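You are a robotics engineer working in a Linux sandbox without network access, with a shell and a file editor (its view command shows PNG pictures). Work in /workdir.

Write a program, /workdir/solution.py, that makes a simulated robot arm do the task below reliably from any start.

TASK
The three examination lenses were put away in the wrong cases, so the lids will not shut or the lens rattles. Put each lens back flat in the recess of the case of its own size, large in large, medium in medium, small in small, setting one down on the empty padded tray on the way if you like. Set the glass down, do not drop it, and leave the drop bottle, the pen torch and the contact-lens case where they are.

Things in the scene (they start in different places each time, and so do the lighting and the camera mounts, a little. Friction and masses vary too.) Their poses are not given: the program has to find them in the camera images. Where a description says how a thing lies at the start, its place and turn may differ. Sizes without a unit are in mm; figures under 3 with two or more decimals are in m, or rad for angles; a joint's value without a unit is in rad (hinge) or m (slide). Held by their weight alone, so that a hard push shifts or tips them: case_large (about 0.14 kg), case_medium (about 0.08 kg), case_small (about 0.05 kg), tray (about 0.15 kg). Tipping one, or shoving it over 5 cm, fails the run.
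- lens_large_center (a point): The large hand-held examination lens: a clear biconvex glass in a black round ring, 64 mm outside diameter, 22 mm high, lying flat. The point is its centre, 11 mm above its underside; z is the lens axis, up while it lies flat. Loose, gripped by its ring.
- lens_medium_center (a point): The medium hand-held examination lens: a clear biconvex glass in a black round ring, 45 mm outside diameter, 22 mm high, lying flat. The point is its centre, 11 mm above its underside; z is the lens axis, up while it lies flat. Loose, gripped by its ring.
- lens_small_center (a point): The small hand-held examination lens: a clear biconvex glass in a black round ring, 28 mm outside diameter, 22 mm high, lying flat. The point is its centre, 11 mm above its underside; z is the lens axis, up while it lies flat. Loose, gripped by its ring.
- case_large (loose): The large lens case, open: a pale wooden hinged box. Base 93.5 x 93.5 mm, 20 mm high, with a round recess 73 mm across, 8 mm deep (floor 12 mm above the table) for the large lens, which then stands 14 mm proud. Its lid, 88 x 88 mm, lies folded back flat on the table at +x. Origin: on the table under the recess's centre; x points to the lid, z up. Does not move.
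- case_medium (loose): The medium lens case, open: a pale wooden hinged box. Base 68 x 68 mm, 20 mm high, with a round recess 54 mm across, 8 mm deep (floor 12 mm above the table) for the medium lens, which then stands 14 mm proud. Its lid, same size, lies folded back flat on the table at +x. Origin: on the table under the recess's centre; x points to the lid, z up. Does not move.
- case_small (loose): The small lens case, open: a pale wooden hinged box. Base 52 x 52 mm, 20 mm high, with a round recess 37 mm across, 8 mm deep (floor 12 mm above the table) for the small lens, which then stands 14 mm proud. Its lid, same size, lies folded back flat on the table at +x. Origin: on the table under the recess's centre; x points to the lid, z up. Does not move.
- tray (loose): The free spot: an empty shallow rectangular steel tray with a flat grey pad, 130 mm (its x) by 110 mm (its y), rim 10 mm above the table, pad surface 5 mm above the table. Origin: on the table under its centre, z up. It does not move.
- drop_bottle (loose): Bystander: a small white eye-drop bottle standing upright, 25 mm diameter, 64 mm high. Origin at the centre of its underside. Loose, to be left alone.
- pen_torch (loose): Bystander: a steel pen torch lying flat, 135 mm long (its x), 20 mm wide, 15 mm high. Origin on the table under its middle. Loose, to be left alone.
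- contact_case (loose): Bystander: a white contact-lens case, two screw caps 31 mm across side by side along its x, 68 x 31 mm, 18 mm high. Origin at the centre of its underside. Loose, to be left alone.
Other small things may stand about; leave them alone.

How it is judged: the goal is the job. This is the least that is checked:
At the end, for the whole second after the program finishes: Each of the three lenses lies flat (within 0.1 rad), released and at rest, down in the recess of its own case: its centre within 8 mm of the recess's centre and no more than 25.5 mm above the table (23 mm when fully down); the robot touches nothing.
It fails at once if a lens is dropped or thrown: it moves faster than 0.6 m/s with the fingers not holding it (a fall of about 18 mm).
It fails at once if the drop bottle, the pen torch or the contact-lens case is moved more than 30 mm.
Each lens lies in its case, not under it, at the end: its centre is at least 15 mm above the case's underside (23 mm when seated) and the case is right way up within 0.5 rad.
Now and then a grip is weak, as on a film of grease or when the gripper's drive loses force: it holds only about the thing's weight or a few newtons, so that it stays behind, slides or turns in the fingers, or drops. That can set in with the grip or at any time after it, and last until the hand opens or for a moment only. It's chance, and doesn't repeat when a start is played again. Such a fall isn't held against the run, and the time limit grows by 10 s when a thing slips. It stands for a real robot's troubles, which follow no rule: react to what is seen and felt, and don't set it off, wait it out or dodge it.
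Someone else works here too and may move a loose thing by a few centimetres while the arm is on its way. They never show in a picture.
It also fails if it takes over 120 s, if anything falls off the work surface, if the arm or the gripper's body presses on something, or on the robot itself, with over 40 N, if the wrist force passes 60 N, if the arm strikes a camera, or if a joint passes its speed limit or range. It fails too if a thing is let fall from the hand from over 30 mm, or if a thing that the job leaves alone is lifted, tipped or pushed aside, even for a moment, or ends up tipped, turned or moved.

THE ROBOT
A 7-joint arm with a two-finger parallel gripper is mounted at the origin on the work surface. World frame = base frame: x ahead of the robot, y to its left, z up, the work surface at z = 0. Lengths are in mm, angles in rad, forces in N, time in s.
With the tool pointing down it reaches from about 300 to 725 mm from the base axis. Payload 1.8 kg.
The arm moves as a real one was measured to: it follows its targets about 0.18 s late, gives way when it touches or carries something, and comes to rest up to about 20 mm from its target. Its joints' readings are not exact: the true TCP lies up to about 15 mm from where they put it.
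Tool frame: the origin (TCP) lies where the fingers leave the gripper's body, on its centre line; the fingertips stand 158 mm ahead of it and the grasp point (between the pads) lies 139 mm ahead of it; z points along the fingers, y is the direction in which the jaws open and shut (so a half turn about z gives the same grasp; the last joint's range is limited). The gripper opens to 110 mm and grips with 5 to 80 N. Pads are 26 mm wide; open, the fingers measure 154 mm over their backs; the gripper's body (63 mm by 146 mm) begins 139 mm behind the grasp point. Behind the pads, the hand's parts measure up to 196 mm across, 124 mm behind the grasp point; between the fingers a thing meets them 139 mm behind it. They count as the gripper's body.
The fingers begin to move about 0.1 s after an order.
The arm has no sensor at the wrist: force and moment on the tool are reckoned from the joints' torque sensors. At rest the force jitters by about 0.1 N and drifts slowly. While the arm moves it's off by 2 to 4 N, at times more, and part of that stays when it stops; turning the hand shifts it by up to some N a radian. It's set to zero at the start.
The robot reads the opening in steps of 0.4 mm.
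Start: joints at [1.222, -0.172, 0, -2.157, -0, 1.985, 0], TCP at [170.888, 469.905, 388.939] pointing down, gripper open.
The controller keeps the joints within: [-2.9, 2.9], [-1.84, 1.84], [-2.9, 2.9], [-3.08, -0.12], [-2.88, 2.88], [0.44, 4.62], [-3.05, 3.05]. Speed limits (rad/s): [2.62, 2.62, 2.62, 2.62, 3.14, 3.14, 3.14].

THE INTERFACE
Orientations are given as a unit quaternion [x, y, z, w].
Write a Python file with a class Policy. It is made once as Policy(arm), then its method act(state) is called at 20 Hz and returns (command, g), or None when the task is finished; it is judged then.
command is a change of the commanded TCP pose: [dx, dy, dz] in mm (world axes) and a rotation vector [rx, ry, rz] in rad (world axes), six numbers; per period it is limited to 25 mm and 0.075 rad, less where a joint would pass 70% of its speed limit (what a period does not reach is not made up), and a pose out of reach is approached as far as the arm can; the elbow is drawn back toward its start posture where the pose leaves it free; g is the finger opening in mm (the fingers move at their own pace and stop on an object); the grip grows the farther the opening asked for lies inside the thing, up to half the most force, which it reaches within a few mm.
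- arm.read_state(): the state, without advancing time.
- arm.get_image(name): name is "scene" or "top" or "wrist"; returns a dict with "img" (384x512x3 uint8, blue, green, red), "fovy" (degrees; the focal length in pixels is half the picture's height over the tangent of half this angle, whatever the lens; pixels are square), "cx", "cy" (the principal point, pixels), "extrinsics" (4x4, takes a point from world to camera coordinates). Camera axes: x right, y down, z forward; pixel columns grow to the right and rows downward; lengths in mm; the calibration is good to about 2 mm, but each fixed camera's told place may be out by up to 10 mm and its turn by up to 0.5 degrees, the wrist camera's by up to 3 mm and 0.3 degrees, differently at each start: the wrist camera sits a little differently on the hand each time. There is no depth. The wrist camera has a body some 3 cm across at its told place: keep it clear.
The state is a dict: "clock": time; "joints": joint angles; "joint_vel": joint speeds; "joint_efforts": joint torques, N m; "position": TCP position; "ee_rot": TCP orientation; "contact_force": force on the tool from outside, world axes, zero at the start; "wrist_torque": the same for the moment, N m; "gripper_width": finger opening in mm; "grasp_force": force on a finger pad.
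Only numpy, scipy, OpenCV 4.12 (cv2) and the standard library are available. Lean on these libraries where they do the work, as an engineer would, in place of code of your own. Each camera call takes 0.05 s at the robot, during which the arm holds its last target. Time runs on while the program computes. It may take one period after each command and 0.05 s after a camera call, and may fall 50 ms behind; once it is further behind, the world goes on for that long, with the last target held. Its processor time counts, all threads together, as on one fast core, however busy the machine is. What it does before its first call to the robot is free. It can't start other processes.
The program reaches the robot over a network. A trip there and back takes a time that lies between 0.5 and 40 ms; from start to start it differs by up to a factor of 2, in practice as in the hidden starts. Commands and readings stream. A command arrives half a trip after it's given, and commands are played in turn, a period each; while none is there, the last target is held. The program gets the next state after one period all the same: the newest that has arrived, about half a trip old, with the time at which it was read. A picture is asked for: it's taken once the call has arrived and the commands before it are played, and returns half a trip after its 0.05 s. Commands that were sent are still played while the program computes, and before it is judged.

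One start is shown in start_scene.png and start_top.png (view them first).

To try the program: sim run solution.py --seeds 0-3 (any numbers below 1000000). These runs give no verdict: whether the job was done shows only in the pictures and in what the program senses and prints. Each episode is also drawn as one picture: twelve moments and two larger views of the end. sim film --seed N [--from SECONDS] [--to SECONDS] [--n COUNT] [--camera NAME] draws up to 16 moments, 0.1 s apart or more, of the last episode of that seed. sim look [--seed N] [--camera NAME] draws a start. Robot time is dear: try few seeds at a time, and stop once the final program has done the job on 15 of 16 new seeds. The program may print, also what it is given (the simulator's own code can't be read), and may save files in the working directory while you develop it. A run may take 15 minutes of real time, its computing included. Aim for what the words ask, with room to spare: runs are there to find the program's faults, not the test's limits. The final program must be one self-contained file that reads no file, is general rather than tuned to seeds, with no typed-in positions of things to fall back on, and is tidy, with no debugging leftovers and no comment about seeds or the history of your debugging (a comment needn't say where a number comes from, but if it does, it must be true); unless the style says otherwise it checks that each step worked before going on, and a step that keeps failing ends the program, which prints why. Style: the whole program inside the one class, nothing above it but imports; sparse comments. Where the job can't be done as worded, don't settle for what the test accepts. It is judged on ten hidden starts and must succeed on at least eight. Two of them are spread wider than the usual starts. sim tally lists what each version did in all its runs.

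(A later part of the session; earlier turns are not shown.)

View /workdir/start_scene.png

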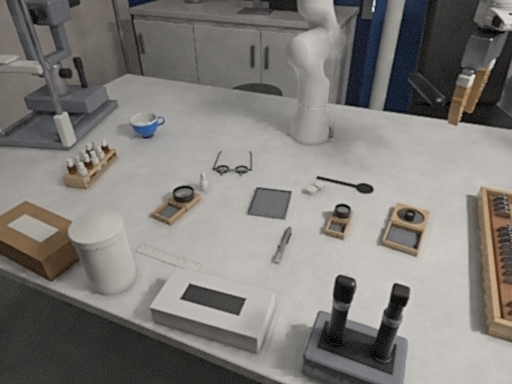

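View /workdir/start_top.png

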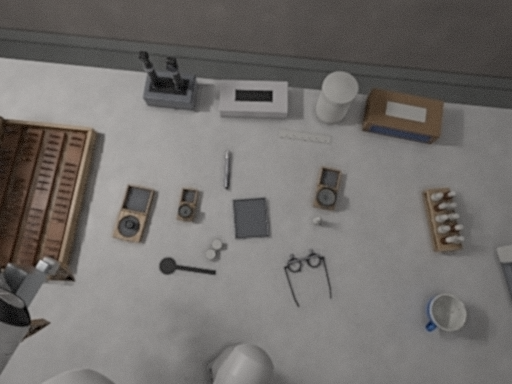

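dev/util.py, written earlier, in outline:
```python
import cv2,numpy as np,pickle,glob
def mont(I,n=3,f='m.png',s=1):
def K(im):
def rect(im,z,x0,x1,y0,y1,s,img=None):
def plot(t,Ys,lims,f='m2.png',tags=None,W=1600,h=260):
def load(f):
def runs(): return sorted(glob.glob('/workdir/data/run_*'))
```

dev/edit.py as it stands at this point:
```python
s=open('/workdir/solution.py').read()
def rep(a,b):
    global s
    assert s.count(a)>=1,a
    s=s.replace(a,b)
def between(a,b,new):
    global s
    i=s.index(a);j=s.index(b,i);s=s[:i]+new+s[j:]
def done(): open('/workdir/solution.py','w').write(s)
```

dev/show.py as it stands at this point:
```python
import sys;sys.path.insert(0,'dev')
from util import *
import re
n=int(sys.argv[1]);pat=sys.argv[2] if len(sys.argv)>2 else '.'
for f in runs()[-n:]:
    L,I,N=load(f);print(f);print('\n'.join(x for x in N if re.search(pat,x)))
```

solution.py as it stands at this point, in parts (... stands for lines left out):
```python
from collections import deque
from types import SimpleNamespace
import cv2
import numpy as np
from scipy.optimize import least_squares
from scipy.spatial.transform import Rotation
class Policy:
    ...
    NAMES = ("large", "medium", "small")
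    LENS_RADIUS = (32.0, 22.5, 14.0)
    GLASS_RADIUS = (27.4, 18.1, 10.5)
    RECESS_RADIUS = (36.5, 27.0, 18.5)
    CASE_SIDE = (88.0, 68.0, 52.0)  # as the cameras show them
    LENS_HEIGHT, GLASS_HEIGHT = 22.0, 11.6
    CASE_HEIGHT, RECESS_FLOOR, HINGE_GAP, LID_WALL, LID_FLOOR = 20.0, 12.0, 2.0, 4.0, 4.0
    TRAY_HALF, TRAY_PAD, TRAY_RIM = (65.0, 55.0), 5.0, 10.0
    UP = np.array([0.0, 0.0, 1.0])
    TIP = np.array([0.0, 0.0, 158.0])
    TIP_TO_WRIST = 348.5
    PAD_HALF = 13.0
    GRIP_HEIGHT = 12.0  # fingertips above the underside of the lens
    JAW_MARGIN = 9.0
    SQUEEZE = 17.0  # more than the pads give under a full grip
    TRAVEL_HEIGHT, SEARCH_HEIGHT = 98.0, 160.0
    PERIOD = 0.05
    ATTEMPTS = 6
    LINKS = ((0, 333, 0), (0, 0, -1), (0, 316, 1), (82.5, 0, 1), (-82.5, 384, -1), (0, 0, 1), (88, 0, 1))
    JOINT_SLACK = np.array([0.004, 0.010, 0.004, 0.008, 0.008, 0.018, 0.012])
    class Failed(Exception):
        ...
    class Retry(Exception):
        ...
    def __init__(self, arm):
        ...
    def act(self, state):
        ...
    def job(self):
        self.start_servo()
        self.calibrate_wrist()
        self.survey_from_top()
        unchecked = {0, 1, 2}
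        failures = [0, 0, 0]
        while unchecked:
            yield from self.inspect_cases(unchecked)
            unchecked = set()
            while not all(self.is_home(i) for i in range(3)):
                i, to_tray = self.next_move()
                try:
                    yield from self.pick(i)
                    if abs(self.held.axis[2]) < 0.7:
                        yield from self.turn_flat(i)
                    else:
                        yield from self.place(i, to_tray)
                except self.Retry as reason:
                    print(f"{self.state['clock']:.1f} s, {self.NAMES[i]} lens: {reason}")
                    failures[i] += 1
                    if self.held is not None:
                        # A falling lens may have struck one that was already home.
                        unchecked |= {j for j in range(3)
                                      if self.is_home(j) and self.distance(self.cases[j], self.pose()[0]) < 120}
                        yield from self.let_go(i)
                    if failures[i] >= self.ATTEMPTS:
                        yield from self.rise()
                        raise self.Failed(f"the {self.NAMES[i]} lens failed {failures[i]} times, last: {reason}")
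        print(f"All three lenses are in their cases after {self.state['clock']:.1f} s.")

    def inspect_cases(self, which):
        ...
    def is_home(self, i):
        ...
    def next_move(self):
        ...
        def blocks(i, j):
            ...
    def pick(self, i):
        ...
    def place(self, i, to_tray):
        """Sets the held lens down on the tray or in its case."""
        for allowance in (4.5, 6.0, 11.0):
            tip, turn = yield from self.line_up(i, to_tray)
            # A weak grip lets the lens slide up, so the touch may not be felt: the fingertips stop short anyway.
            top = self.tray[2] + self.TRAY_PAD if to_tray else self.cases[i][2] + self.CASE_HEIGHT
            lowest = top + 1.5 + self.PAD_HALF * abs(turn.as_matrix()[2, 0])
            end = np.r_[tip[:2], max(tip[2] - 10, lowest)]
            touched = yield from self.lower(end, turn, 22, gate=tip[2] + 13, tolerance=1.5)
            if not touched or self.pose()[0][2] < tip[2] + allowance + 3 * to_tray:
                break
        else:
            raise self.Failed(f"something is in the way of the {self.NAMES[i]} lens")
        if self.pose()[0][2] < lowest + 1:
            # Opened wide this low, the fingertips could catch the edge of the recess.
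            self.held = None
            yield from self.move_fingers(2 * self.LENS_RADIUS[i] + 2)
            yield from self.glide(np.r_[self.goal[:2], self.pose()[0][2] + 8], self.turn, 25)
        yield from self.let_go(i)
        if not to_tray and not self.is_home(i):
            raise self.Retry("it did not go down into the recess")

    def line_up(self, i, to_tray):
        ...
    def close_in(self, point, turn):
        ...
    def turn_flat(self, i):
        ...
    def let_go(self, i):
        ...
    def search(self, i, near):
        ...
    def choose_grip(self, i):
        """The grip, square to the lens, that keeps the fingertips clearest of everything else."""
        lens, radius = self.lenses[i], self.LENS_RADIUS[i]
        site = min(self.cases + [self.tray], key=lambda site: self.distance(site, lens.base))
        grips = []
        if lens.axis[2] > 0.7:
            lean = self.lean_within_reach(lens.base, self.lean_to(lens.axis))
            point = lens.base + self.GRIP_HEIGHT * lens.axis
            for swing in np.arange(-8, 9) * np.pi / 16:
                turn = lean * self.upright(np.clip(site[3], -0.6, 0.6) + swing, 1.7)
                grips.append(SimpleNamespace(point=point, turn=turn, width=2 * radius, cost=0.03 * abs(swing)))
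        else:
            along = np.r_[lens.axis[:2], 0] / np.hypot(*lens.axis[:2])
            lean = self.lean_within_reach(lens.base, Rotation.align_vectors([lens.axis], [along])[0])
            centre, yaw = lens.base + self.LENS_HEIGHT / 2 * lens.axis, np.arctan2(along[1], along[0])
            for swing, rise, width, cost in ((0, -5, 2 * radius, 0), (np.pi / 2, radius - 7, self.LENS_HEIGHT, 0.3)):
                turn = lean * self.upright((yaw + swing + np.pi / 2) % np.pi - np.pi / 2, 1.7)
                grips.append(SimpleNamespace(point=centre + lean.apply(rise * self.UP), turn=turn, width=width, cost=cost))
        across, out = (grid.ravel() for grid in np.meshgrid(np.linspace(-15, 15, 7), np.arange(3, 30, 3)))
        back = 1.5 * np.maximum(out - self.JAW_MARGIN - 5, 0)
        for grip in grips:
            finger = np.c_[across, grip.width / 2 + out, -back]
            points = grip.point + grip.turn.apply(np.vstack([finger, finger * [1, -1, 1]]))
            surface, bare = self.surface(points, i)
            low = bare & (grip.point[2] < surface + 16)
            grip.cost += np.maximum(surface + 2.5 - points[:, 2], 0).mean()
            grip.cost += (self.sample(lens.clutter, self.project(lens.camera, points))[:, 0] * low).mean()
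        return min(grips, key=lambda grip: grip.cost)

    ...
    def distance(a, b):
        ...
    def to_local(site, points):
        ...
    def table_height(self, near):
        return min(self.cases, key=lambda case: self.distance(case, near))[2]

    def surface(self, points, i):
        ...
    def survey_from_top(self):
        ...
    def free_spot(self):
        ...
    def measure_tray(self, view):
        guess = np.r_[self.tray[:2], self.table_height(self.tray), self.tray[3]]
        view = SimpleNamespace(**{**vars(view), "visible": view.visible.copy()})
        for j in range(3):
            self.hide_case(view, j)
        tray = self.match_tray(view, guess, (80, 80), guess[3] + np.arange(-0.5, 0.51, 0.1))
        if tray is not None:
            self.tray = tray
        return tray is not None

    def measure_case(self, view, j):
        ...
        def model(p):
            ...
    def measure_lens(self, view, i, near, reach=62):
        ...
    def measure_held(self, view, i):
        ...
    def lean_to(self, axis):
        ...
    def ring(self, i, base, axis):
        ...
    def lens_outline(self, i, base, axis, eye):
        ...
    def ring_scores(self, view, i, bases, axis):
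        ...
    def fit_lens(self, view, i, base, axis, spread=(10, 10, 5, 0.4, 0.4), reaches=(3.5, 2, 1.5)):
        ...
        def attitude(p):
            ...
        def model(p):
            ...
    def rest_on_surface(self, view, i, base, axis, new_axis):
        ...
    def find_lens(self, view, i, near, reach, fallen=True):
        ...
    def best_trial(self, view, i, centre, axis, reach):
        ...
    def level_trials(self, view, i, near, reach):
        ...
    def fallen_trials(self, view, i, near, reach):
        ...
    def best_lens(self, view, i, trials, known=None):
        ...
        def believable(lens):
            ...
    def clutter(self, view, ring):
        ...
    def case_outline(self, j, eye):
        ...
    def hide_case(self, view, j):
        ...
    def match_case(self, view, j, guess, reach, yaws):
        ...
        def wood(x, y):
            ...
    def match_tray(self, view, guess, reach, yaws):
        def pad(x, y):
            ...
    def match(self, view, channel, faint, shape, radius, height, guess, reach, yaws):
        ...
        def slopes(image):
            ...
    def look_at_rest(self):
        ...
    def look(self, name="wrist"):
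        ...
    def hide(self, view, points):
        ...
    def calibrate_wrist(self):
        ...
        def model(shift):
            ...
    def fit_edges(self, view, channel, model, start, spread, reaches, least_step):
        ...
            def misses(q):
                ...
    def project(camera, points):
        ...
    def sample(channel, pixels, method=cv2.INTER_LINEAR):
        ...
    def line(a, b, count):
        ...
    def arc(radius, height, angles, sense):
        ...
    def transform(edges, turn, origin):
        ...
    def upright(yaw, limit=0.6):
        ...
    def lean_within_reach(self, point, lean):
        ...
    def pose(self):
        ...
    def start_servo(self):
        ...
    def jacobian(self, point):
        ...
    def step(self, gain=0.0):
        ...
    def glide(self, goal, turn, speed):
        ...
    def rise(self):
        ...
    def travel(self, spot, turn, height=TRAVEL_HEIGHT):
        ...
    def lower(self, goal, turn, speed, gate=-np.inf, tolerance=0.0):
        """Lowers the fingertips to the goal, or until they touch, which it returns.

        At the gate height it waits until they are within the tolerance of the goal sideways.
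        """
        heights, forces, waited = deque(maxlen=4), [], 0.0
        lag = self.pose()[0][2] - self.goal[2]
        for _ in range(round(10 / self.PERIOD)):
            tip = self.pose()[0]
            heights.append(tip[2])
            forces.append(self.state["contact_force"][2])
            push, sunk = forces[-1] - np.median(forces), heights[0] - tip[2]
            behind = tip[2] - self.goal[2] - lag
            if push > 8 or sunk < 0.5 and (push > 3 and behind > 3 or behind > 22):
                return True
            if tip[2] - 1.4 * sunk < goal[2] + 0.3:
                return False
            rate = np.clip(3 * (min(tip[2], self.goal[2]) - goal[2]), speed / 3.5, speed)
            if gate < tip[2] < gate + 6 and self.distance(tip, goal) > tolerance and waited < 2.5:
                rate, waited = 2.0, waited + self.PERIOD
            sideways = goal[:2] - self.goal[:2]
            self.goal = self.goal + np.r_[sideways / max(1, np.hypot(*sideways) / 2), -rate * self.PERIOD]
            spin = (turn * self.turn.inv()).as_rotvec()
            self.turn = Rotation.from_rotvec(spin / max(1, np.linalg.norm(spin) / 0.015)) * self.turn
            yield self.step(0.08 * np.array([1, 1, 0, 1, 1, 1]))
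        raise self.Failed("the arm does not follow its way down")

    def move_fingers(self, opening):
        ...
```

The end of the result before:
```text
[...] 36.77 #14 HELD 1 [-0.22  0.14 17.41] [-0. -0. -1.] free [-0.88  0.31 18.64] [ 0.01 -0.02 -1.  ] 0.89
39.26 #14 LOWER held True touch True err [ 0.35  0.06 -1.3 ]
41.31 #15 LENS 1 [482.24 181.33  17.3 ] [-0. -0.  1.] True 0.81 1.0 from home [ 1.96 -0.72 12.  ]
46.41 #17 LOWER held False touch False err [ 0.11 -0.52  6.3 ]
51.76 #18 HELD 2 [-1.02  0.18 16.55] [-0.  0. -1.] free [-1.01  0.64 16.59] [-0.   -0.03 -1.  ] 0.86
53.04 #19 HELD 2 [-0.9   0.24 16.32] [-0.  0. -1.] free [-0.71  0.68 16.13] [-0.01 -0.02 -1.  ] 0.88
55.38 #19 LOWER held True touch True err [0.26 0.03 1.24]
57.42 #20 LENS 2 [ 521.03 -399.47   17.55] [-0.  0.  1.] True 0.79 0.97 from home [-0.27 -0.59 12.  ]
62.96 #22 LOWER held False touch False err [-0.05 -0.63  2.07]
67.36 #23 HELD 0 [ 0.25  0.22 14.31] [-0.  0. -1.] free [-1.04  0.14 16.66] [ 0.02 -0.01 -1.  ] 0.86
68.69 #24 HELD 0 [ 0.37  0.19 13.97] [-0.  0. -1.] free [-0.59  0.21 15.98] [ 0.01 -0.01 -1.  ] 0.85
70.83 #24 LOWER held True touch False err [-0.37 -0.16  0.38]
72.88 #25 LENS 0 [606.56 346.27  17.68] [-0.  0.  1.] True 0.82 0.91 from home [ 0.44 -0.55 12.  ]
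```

```bash
cd /workdir; python3 -c "
import sys;sys.path.insert(0,'dev')
from util import *
L,I,N=load(runs()[-4]);trace(L,8,38)
for l in L:
  if 25.8<l['t']<28.2: print(round(l['t'],2),l['tag'],round(l['goal'][2],1),round(l['tip'][2],1),end=' | ')
"
```

View /workdir/m2.png

View /workdir/pics/film_14_10.png

```text
25.82  79.3 77.2 | 25.87  79.3 77.9 | 25.92  79.3 78.6 | 25.97  79.3 79.2 | 26.02  79.3 79.5 | 26.07  79.3 79.6 | 26.12 low28 77.9 79.6 | 26.3 low28 76.5 79.5 | 26.35 low28 75.1 79.5 | 26.4 low28 73.7 79.4 | 26.45 low28 72.3 79.4 | 26.5 low28 70.9 79.3 | 26.55 low28 69.5 78.9 | 26.6 low28 68.1 78.1 | 26.65 low28 66.7 76.7 | 26.7 low28 65.3 74.8 | 26.75 low28 63.9 72.7 | 26.8 low28 62.5 70.3 | 26.85 low28 61.1 68.1 | 26.9 low28 59.7 66.0 | 26.95 low28 58.3 64.3 | 27.0 low28 56.9 62.9 | 27.05 low28 55.5 61.8 | 27.1 low28 54.1 60.9 | 27.15 low28 52.7 60.2 | 27.2 low28 51.3 59.3 | 27.25 low28 49.9 58.3 | 27.3 low28 48.5 57.0 | 27.35 low28 47.1 55.5 | 27.4 low28 45.7 53.7 | 27.45 low28 44.5 51.8 | 27.5 low28 43.5 49.9 | 27.55 low28 42.6 48.1 | 27.6 low28 41.8 46.4 | 27.65 low28 41.2 44.9 | 27.7 fing 41.2 43.8 | 27.75 fing 41.2 43.0 | 27.8 fing 41.2 42.5 | 27.85 fing 41.2 42.4 | 27.9 fing 41.2 42.4 | 27.95 fing 41.2 42.4 | 28.0 fing 41.2 42.3 | 28.05 fing 41.2 42.3 | 28.1 trav 41.9 42.3 | 28.15 trav 43.9 42.3 |
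```

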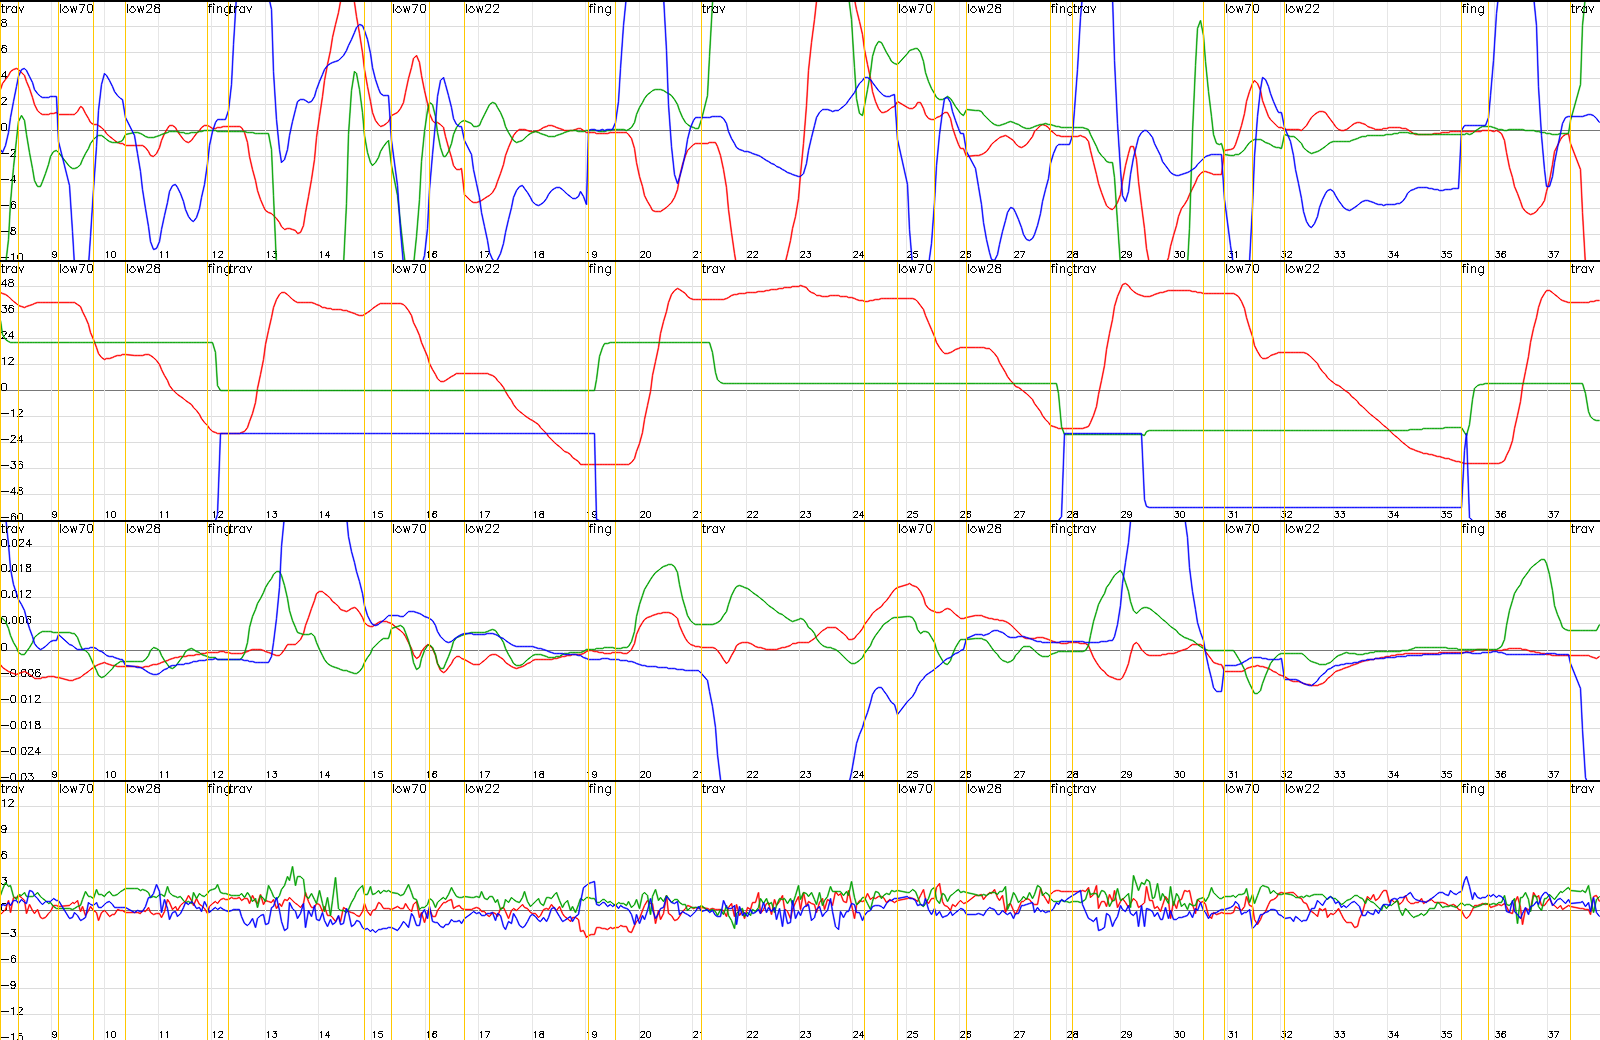

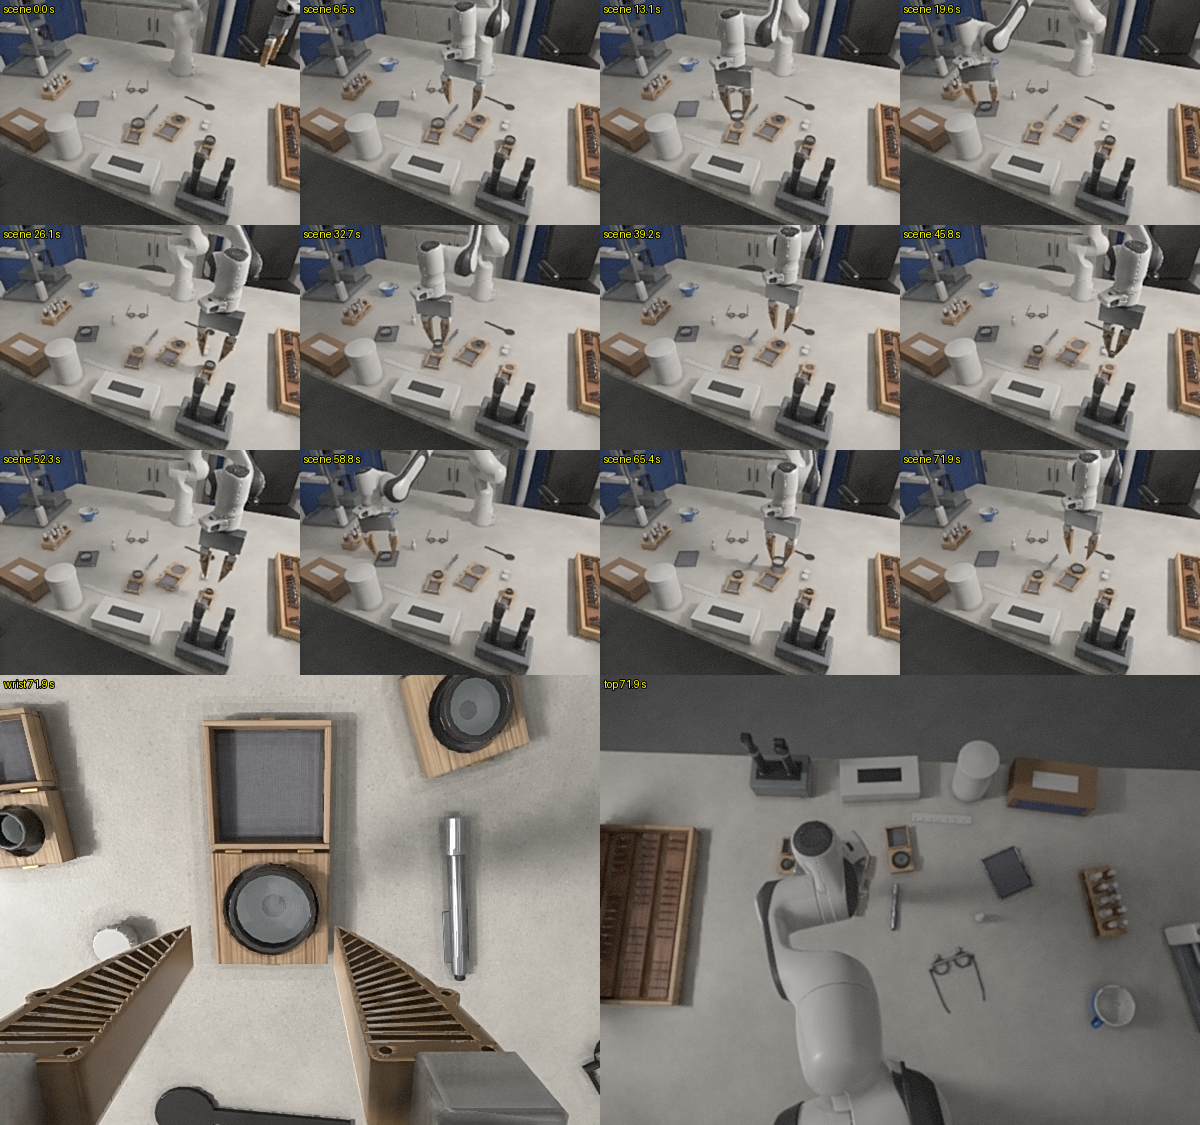

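```bash
cd /workdir; cat > dev/ed10.py <<'E'
from edit import *
rep("if tip[2] - 1.4 * sunk < goal[2] + 0.3:","if tip[2] - min(1.4 * sunk, speed / 16) < goal[2] + 0.2:")
rep('''        return min(self.cases, key=lambda case: self.distance(case, near))[2]''','''        return min(self.cases + [self.tray], key=lambda site: self.distance(site, near))[2]''')
rep('''        guess = np.r_[self.tray[:2], self.table_height(self.tray), self.tray[3]]
''','')
rep("self.match_tray(view, guess, (80, 80), guess[3] + np","self.match_tray(view, self.tray, (80, 80), self.tray[3] + np")
rep('''        unchecked = {0, 1, 2}
        failures = [0, 0, 0]
        while unchecked:
            yield from self.inspect_cases(unchecked)
            unchecked = set()
            while not all(self.is_home(i) for i in range(3)):
''','''        yield from self.inspect_cases(range(3))
        self.tray[2] = min(self.cases, key=lambda case: self.distance(case, self.tray))[2]
        failures = [0, 0, 0]
        while not all(self.is_home(i) for i in range(3)):
            unchecked = set()
            while not all(self.is_home(i) for i in range(3)):
''')
rep('''last: {reason}")
''','''last: {reason}")
            yield from self.inspect_cases(unchecked)
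''')
rep('''        if self.pose()[0][2] < lowest + 1:
''','''        if to_tray and touched:
            self.tray[2] += np.clip(self.pose()[0][2] - tip[2], -5, 5)
        elif not to_tray and self.pose()[0][2] < lowest + 0.5:
''')
done()
E
python3 dev/ed10.py
cat > dev/h_rim.py <<'E'

Logged=Policy
class Policy(Logged):
    "first placement of each lens is made 7 mm off, on the rim"
    bad=None
    def place(s,i,to_tray):
        s.bad=s.bad or {}
        if to_tray or i in s.bad: 
            yield from super().place(i,to_tray);return
        s.bad[i]=1
        tip,turn=yield from s.line_up(i,False)
        tip=tip+{0:[5,-5,0],1:[-7,1,0],2:[1,7,0]}[i]
        yield from s.lower(tip,turn,22,gate=tip[2]+13,tolerance=1.5)
        yield from s.let_go(i)
        print('rim test',i,'home?',s.is_home(i),s.lenses[i].axis.round(2))
E
cat > dev/h_side.py <<'E'

Logged=Policy
class Policy(Logged):
    "the small lens is first stood on its side on the table, then found again"
    def next_move(s):
        if not getattr(s,'bad',0): return 2,False
        return (2,False) if not s.lenses[2].level else super().next_move()
    def place(s,i,to_tray):
        if getattr(s,'bad',0):
            yield from super().place(i,to_tray);return
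        s.bad=1;spot=s.free_spot();out=np.arctan2(spot[1],spot[0])
        turn=s.upright(out,1)*Rotation.from_euler('y',1.05)
        s.note('free spot',spot)
        yield from s.travel(spot,s.upright(out,1));yield from s.travel(spot,turn)
        yield from s.lower(np.r_[spot,45],turn,70);yield from s.lower(np.r_[spot,0],turn,22)
        yield from s.let_go(i)
        print('side test',s.state['clock'],s.lenses[i].base.round(),s.lenses[i].axis.round(2))
E
python3 dev/wrap.py dev/h_rim.py; sim run dev/logged.py --seeds 11; python3 dev/wrap.py dev/h_side.py; sim run dev/logged.py --seeds 12; python3 dev/show.py 2 'LOWER|HELD|LENS|free' | cut -c1-130
```

```text
seed 11: ran (85.27 s, 1.48 s of it while the program computed)
  peaks (forces smoothed over 0.04 s; joint_speed as a share of its limit): {'wrist_N': 5.0, 'joint_speed': 0.36}
  printed:
    data/run_1799217380_80965
    rim test 1 home? True [-0.  0.  1.]
    rim test 2 home? True [-0.  0.  1.]
    68.0 s, large lens: it slipped out of the fingers
    All three lenses are in their cases after 83.8 s.
seed 11 drawn, picture: /workdir/pics/film_15_11.png
1 run
seed 12: ran (97.39 s, 1.46 s of it while the program computed)
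  peaks (forces smoothed over 0.04 s; joint_speed as a share of its limit): {'wrist_N': 4.75, 'joint_speed': 0.63}
  printed:
    data/run_1799217528_964492
    side test 26.6667 [636. -12.  17.] [ 1.   -0.04 -0.  ]
    All three lenses are in their cases after 96.0 s.
seed 12 drawn, picture: /workdir/pics/film_16_12.png
1 run
/workdir/data/run_1799217380_80965.pkl
3.65 #3 LENS 0 [597.46 312.65  25.64] [-0. -0.  1.] True 0.96 0.89 from home [131.86 530.25  25.64]
5.78 #4 LENS 1 [559.53 108.53  25.17] [-0.  0.  1.] True 0.96 0.89 from home [ -38.23 -203.82   19.53]
8.26 #5 LENS 2 [ 481.86 -223.39   15.62] [-0.  0.  1.] True 0.91 0.97 from home [ -78.06 -331.84   10.45]
11.48 #6 LENS 0 [597.89 312.45  24.75] [-0. -0.  1.] True 0.97 0.89 from home [120.75 541.19  21.14]
12.71 #7 LENS 0 [597.27 313.16  24.22] [ 0. -0.  1.] True 0.98 0.92 from home [120.13 541.9   20.6 ]
14.95 #7 LOWER held False touch False err [0.03 0.03 0.97]
20.15 #8 HELD 0 [-0.37  0.22 10.21] [-0.  0. -1.] free [-0.33  0.23 10.17] [-0.  0. -1.] 0.89
21.62 #9 HELD 0 [-0.4   0.2  10.18] [-0.  0. -1.] free [-0.34  0.13 10.12] [-0.    0.01 -1.  ] 0.82
24.61 #9 LOWER held True touch True err [ 0.73  0.36 -4.17]
26.76 #10 LENS 0 [ 557.81 -399.71    5.05] [0.01 0.01 1.  ] False 0.93 0.89 from home [  80.67 -170.97    1.43]
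29.97 #11 LENS 1 [559.17 108.26  23.01] [-0.  0.  1.] True 0.96 0.84 from home [ -38.32 -204.52   18.79]
31.18 #12 LENS 1 [558.08 109.44  20.65] [-0. -0.  1.] True 0.97 0.91 from home [ -39.41 -203.35   16.44]
33.42 #12 LOWER held False touch False err [ 0.04 -0.1   1.34]
36.73 #13 HELD 1 [ 0.2   0.15 10.33] [-0.  0. -1.] free [0.58 0.33 9.5 ] [-0.01 -0.01 -1.  ] 0.85
37.96 #14 HELD 1 [ 0.18  0.1  10.41] [-0.  0. -1.] free [0.44 0.28 9.66] [ 0.   -0.01 -1.  ] 0.85
41.94 #14 LOWER held True touch False err [-0.04  0.07  0.91]
44.04 #15 LENS 1 [592.28 311.63  17.  ] [-0.  0.  1.] True 0.9 0.97 from home [-4.41  0.22 12.  ]
47.39 #16 LENS 2 [ 481.87 -223.58   15.84] [-0.  0.  1.] True 0.97 1.0 from home [ -78.16 -332.63   15.18]
49.17 #17 LENS 2 [ 482.13 -222.32   15.44] [-0.  0.  1.] True 0.95 0.97 from home [ -77.9  -331.37   14.79]
51.13 #17 LOWER held False touch False err [0.45 0.78 1.46]
54.93 #18 HELD 2 [-0.13  0.33 11.87] [ 0. -0. -1.] free [-0.42  0.73 12.18] [ 0.01 -0.03 -1.  ] 0.71
56.17 #19 HELD 2 [ 0.    0.36 11.52] [ 0. -0. -1.] free [-0.07  0.71 11.48] [ 0.01 -0.03 -1.  ] 0.74
58.09 #19 LOWER held True touch True err [ 1.25 -0.85  9.99]
60.09 #20 LENS 2 [560.47 109.54  16.27] [-0.  0.  1.] True 0.84 1.0 from home [-0.29  0.94 12.  ]
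63.33 #21 LENS 0 [ 558.07 -399.52    5.  ] [-0.    0.02  1.  ] False 0.93 0.81 from home [  80.57 -171.76    1.56]
65.13 #22 LENS 0 [ 558.49 -398.43    5.52] [0.01 0.03 1.  ] False 0.95 0.92 from home [  81.   -170.67    2.08]
67.03 #22 LOWER held False touch False err [0.16 0.27 1.78]
69.72 #23 LENS 0 [ 559.35 -412.44    5.22] [0.02 0.02 1.  ] False 0.9 0.81 from home [  81.85 -184.69    1.78]
70.92 #24 LENS 0 [ 559.1  -412.43    5.23] [0.02 0.01 1.  ] False 0.92 0.8 from home [  81.6  -184.67    1.79]
72.33 #25 LENS 0 [ 559.42 -411.12    4.98] [0.01 0.01 1.  ] False 0.96 0.89 from home [  81.93 -183.36    1.54]
74.56 #25 LOWER held False touch False err [-0.29 -0.61  1.78]
77.86 #26 HELD 0 [ 1.63 -0.03  9.15] [-0.  0. -1.] free [2.35 0.4  6.84] [ 0.01 -0.01 -1.  ] 0.83
79.54 #27 HELD 0 [1.57 0.   9.21] [-0.  0. -1.] free [2.27 0.41 6.96] [ 0.01 -0.01 -1.  ] 0.81
81.72 #27 LOWER held True touch False err [0.36 0.41 1.73]
83.82 #28 LENS 0 [ 477.89 -230.01   15.52] [ 0. -0.  1.] True 0.81 0.94 from home [ 0.77 -1.04 12.  ]
/workdir/data/run_1799217528_964492.pkl
3.69 #3 LENS 0 [590.7  286.35  24.27] [-0. -0.  1.] True 0.95 0.81 from home [ 32.3  430.35  24.27]
6.51 #4 LENS 2 [ 567.06 -150.05   16.11] [-0.  0.  1.] True 0.9 1.0 from home [114.26 134.75  16.11]
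8.53 #5 LENS 1 [ 451.92 -304.07   23.11] [-0.  0.  1.] True 0.94 0.86 from home [-140.49 -590.6    18.84]
10.29 #6 LENS 2 [ 566.96 -149.93   15.32] [-0.  0.  1.] True 0.92 1.0 from home [115.14 155.07  12.21]
11.50 #7 LENS 2 [ 567.09 -149.22   15.43] [-0.  0.  1.] True 0.9 1.0 from home [115.27 155.77  12.32]
13.62 #7 LOWER held False touch False err [ 0.1  -0.01  1.32]
14.02 #7 free spot [655.   0.]
21.82 #7 LOWER held True touch True err [ 1.08 -0.06  6.75]
26.67 #8 LENS 2 [636.19 -12.14  17.42] [ 1.   -0.04 -0.  ] False 0.73 1.0 from home [184.37 292.86  14.31]
28.20 #9 LENS 2 [636.27 -12.03  17.42] [ 1.   -0.05 -0.  ] False 0.87 0.98 from home [184.45 292.97  14.31]
30.13 #10 LENS 2 [635.99 -10.81  17.43] [ 1.   -0.03 -0.  ] False 0.72 1.0 from home [184.17 294.19  14.32]
32.18 #10 LOWER held False touch False err [-0.11  0.    1.5 ]
39.98 #10 LOWER held True touch True err [ 2.72 -0.46 -0.54]
44.78 #11 LENS 2 [646.43 -12.13   3.43] [-0.  0.  1.] True 0.98 0.89 from home [194.61 292.87   0.32]
46.80 #12 LENS 0 [590.99 286.16  24.06] [-0. -0.  1.] True 0.94 0.78 from home [ 28.15 444.12  20.63]
47.92 #13 LENS 0 [590.45 286.66  23.38] [-0. -0.  1.] True 0.94 0.84 from home [ 27.61 444.63  19.94]
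50.17 #13 LOWER held False touch False err [ 0.01 -0.18  1.42]
54.27 #14 HELD 0 [-1.16  0.14 12.43] [-0.  0. -1.] free [-1.44  0.01 13.05] [ 0.    0.01 -1.  ] 0.84
55.43 #15 HELD 0 [-1.15  0.12 12.35] [-0.  0. -1.] free [-1.37 -0.01 12.89] [ 0.    0.01 -1.  ] 0.84
58.40 #15 LOWER held True touch True err [ 0.33 -0.11 -0.16]
60.45 #16 LENS 0 [ 563.4  -159.72   15.64] [0. 0. 1.] True 0.76 0.97 from home [ 0.74 -1.03 12.  ]
62.27 #17 LENS 1 [ 451.58 -304.08   22.09] [-0.  0.  1.] True 0.93 0.91 from home [-140.47 -590.97   18.72]
63.91 #18 LENS 1 [ 451.27 -303.07   20.21] [0. 0. 1.] True 0.93 0.89 from home [-140.78 -589.95   16.83]
65.88 #18 LOWER held False touch False err [ 0.01 -0.04  1.74]
70.63 #19 HELD 1 [ 0.86  0.17 11.14] [-0. -0. -1.] free [ 0.94  0.34 10.27] [ 0.01 -0.01 -1.  ] 0.85
71.80 #20 HELD 1 [ 0.82  0.15 11.18] [-0. -0. -1.] free [ 0.86  0.33 10.37] [ 0.02 -0.01 -1.  ] 0.85
74.37 #20 LOWER held True touch False err [-0.15 -0.09 -0.21]
76.42 #21 LENS 1 [593.71 285.27  16.41] [-0.  0.  1.] True 0.77 0.94 from home [ 1.39 -1.08 12.  ]
78.56 #22 LENS 2 [646.34 -11.96   3.64] [-0.  0.  1.] True 0.98 0.92 from home [194.06 292.12   3.43]
80.83 #23 LENS 2 [647.18 -13.56   3.64] [-0.  0.  1.] True 0.99 0.92 from home [194.9  290.51   3.43]
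82.24 #24 LENS 2 [646.53 -12.96   3.64] [-0.  0.  1.] True 0.98 0.95 from home [194.25 291.11   3.43]
84.01 #25 LENS 2 [646.24 -11.64   3.64] [-0.  0.  1.] True 0.98 0.94 from home [193.96 292.43   3.43]
85.92 #25 LOWER held False touch False err [ 0.05 -0.03  1.94]
89.92 #26 HELD 2 [ 0.54  0.06 12.05] [-0. -0. -1.] free [ 0.48  0.3  12.16] [ 0.   -0.02 -1.  ] 0.79
91.54 #27 HELD 2 [ 0.46  0.05 12.16] [-0. -0. -1.] free [ 0.34  0.27 12.38] [ 0.   -0.02 -1.  ] 0.82
93.91 #27 LOWER held True touch True err [0.88 0.56 1.98]
95.96 #28 LENS 2 [ 452.05 -305.     13.21] [0. 0. 1.] True 0.76 1.0 from home [ 1.3   0.06 12.  ]
```

```bash
cd /workdir; python3 -c "
import sys;sys.path.insert(0,'dev')
from util import *
np.set_printoptions(suppress=True,precision=1)
L,I,N=load(runs()[-2]);A=[I[k]['img'][100:290,135:325] for k in (15,20,22,23)]
trace(L,14,28)
for l in L:
  if 67<l['t']<68.5: print(round(l['t'],2),l['tag'],l['tip'],l['f'],round(l['w'],1),round(l['gf'],1))
L,I,N=load(runs()[-1]);A+=[I[k]['img'][100:290,135:325] for k in (9,11,22,25)]
mont(A,4,s=2)
"; sim film --seed 12 --from 36 --to 43 --n 8 --camera scene
```

View /workdir/m.png

View /workdir/m2.png

```text
67.03 fing [ 558.8 -397.8   19.3] [-1.9  1.7  2. ] 82.0 0.0
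67.08 fing [ 558.6 -397.8   18.7] [-2.2  1.6  2.7] 82.0 0.0
67.12 fing [ 558.5 -397.8   18.2] [-1.9  1.6  1.9] 82.0 0.0
67.17 fing [ 558.4 -397.8   17.7] [-2.1  1.2  2. ] 79.0 0.0
67.22 fing [ 558.4 -397.8   17.4] [-2.2  1.7  2. ] 65.0 0.0
67.28 fing [ 558.4 -397.8   17.3] [-2.3  1.8  2.7] 59.0 40.0
67.33 fing [ 558.4 -397.8   17.3] [-2.1  1.6  2.8] 59.0 40.0
67.38 fing [ 558.4 -397.8   17.3] [-2.2  1.6  2.9] 59.0 40.0
67.42 trav [ 558.4 -397.8   17.3] [-2.1  1.7  3. ] 59.0 40.0
67.47 trav [ 558.4 -397.8   17.3] [-2.   1.5  2.6] 61.6 10.2
67.53 trav [ 558.4 -397.8   17.3] [-2.   1.5  2.4] 62.0 6.9
67.58 trav [ 558.4 -397.8   17.3] [-2.1  1.6  2.4] 62.0 6.5
67.62 trav [ 558.4 -397.8   17.2] [-2.1  1.6  2.6] 62.0 6.5
67.67 trav [ 558.4 -397.8   17.3] [-2.   1.5  1.7] 62.0 6.5
67.72 trav [ 558.5 -397.8   17.6] [-1.9  1.6  1.1] 62.0 6.5
67.78 trav [ 558.9 -398.    18.6] [-1.9  0.9  0.6] 62.0 6.5
67.83 trav [ 559.7 -398.4   20.5] [-2.2  1.4  0.2] 62.0 6.5
67.88 trav [ 560.8 -399.    23.6] [-0.4 -0.2 -0.4] 61.6 6.5
67.92 trav [ 561.7 -399.5   27.7] [-1.   1.5 -1.5] 60.9 6.4
67.97 trav [ 562.3 -399.6   32.9] [-0.7  1.6 -0.6] 54.1 0.0
68.03 trav [ 563.1 -399.9   39.2] [-0.8  1.8 -0.5] 49.5 0.0
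68.03 fing [ 563.1 -399.9   39.2] [-0.8  1.8 -0.5] 49.5 0.0
68.08 fing [ 563.8 -400.3   46.2] [-1.7  2.1  0.8] 48.0 0.0
68.12 fing [ 564.3 -400.7   53.5] [-1.   2.9  1.7] 47.2 0.0
68.17 fing [ 564.6 -401.    60.8] [-1.3  1.1  1.5] 50.3 0.0
68.22 fing [ 564.8 -401.2   67.7] [-1.8  0.6  1.8] 64.3 0.0
68.28 fing [ 564.9 -401.3   73.4] [-1.4  1.6  2. ] 75.6 0.0
68.33 fing [ 564.7 -401.3   77.2] [-1.7  2.2  1.1] 79.8 0.0
68.38 fing [ 564.2 -401.    79.2] [-0.8  2.1  1.5] 81.3 0.0
68.42 fing [ 563.4 -400.5   79.2] [-0.6  1.4  1.2] 81.6 0.0
68.47 fing [ 562.1 -399.7   77.7] [-1.1  1.1  0.4] 82.0 0.0
picture: /workdir/pics/part_2_12.png
```

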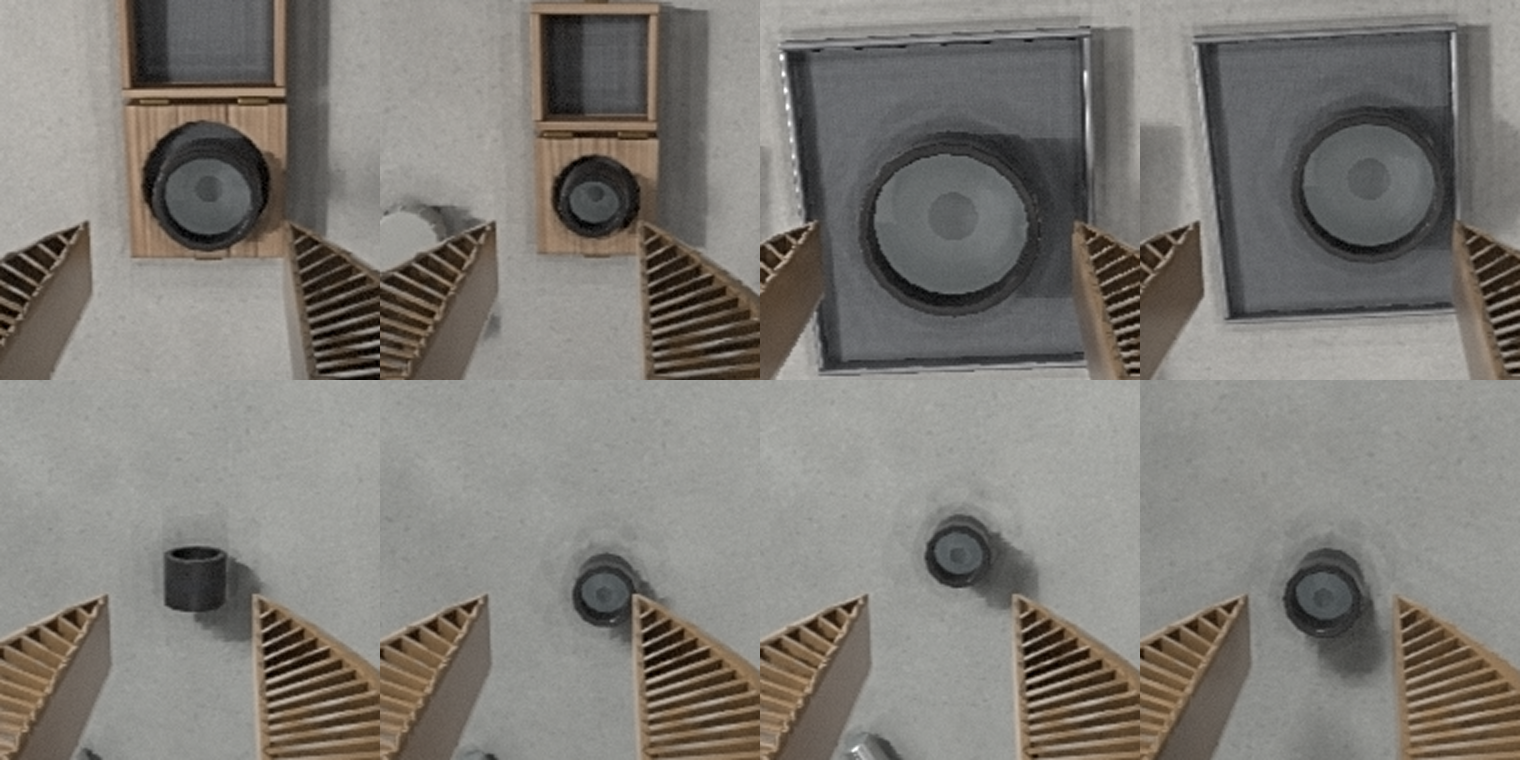

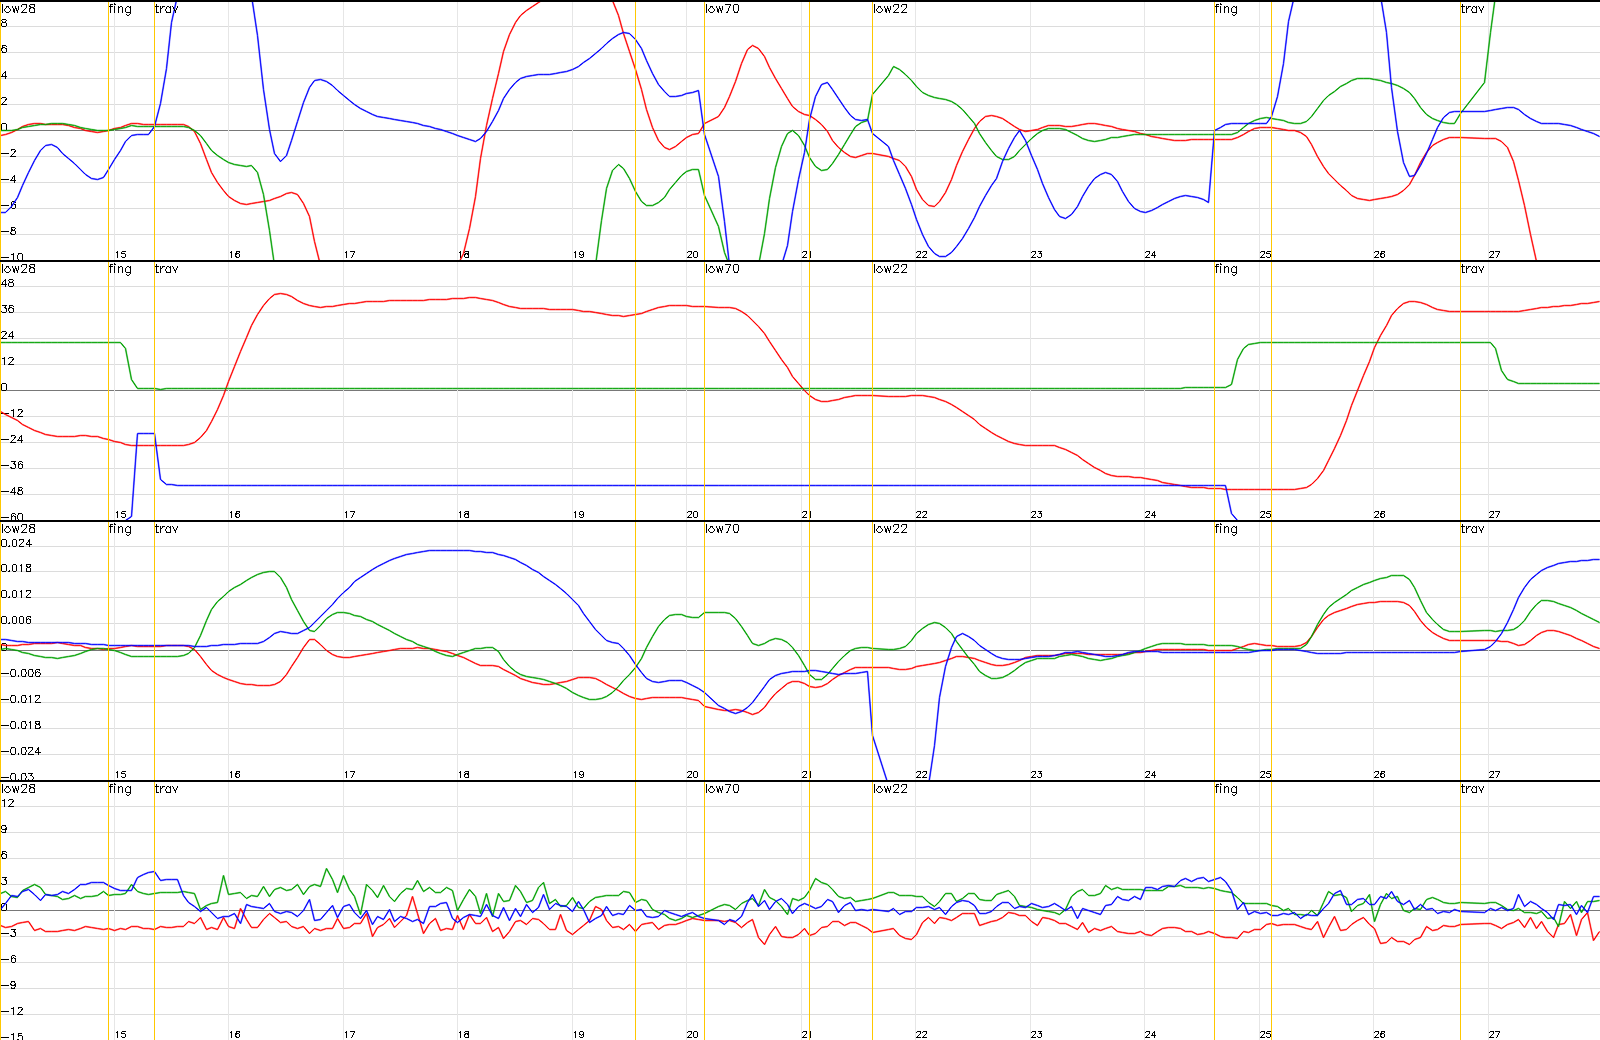

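```bash
cd /workdir; cat > dev/ed11.py <<'E'
from edit import *
rep("        if to_tray and touched:\n",'''        if to_tray and touched and self.state["grasp_force"] > 30:\n''')
rep('''            grip.cost += np.maximum(surface''','''            if self.distance(grip.point, self.goal) < 25:
                grip.cost += 0.15 * ((grip.turn * self.turn.inv()).magnitude() > 0.15)
            grip.cost += np.maximum(surface''')
done()
E
python3 dev/ed11.py
cat > dev/h_drop.py <<'E'

Logged=Policy
class Policy(Logged):
    "lets two lenses fall at random moments"
    plan=None
    def step(s,gain=0.0):
        if s.plan is None:
            s.rng=np.random.default_rng();s.plan=set(s.rng.choice([0,1,2,2],2,replace=False));s.due=None;s.loose=0
        if s.held is None: s.due=None
        elif s.due is None:
            s.due=s.state['clock']+s.rng.uniform(.7,5.5);s.which=[l is None for l in s.lenses].index(True)
        elif s.state['clock']>s.due and s.which in s.plan:
            s.plan.discard(s.which);s.loose=5;print('%.1f test drop'%s.state['clock'],s.which,s.pose()[0].round())
        c,g=super().step(gain)
        if s.loose: s.loose-=1;g=2*s.LENS_RADIUS[s.which]+2
        return c,g
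E
python3 dev/wrap.py dev/h_drop.py; sim run dev/logged.py --seeds 13-16; python3 dev/show.py 4 'LENS.*False|LOWER held False touch True' | cut -c1-130
```

```text
seed 13: ran (58.33 s, 1.5 s of it while the program computed)
  peaks (forces smoothed over 0.04 s; joint_speed as a share of its limit): {'wrist_N': 6.7, 'joint_speed': 0.47}
  printed:
    data/run_1799217734_780967
    15.4 test drop 0 [571. 162.  97.]
    15.9 s, large lens: it slipped out of the fingers
    40.8 test drop 2 [502. -87. 101.]
    41.2 s, small lens: it slipped out of the fingers
    All three lenses are in their cases after 56.9 s.
seed 14: ran (62.69 s, 4.88 s of it while the program computed)
  peaks (forces smoothed over 0.04 s; joint_speed as a share of its limit): {'wrist_N': 5.84, 'joint_speed': 0.33}
  printed:
    data/run_1799217734_769562
    16.6 test drop 0 [ 490. -345.   62.]
    17.1 s, large lens: it slipped out of the fingers
    42.7 test drop 2 [613.  39. 103.]
    43.2 s, small lens: it slipped out of the fingers
    Stopped: the small lens is nowhere to be seen
seed 15: ran (65.58 s, 1.73 s of it while the program computed)
  peaks (forces smoothed over 0.04 s; joint_speed as a share of its limit): {'wrist_N': 7.27, 'joint_speed': 0.43}
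  printed:
    data/run_1799217734_412600
    16.4 test drop 0 [653. 249.  99.]
    16.9 s, large lens: it slipped out of the fingers
    46.7 test drop 2 [ 449. -125.   63.]
    47.2 s, small lens: it slipped out of the fingers
    All three lenses are in their cases after 64.1 s.
seed 16: ran (63.72 s, 2.16 s of it while the program computed)
  peaks (forces smoothed over 0.04 s; joint_speed as a share of its limit): {'wrist_N': 7.13, 'joint_speed': 0.4}
  printed:
    data/run_1799217734_637626
    14.7 test drop 0 [ 535. -300.   95.]
    15.2 s, large lens: it slipped out of the fingers
    29.2 test drop 1 [ 520. -328.   94.]
    29.7 s, medium lens: it slipped out of the fingers
    All three lenses are in their cases after 62.2 s.
seed 13 drawn, picture: /workdir/pics/film_20_13.png
seed 14 drawn, picture: /workdir/pics/film_20_14.png
seed 15 drawn, picture: /workdir/pics/film_20_15.png
seed 16 drawn, picture: /workdir/pics/film_20_16.png
4 run
/workdir/data/run_1799217734_412600.pkl

/workdir/data/run_1799217734_637626.pkl

/workdir/data/run_1799217734_769562.pkl

/workdir/data/run_1799217734_780967.pkl
43.84 #18 LENS 0 [544.7   88.53  -4.04] [-0.    0.02  1.  ] False 0.95 0.88 from home [  18.82 -255.7    -8.29]
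45.79 #19 LENS 0 [543.59  89.66  -3.72] [-0.01  0.02  1.  ] False 0.96 0.92 from home [  17.71 -254.57   -7.98]
```

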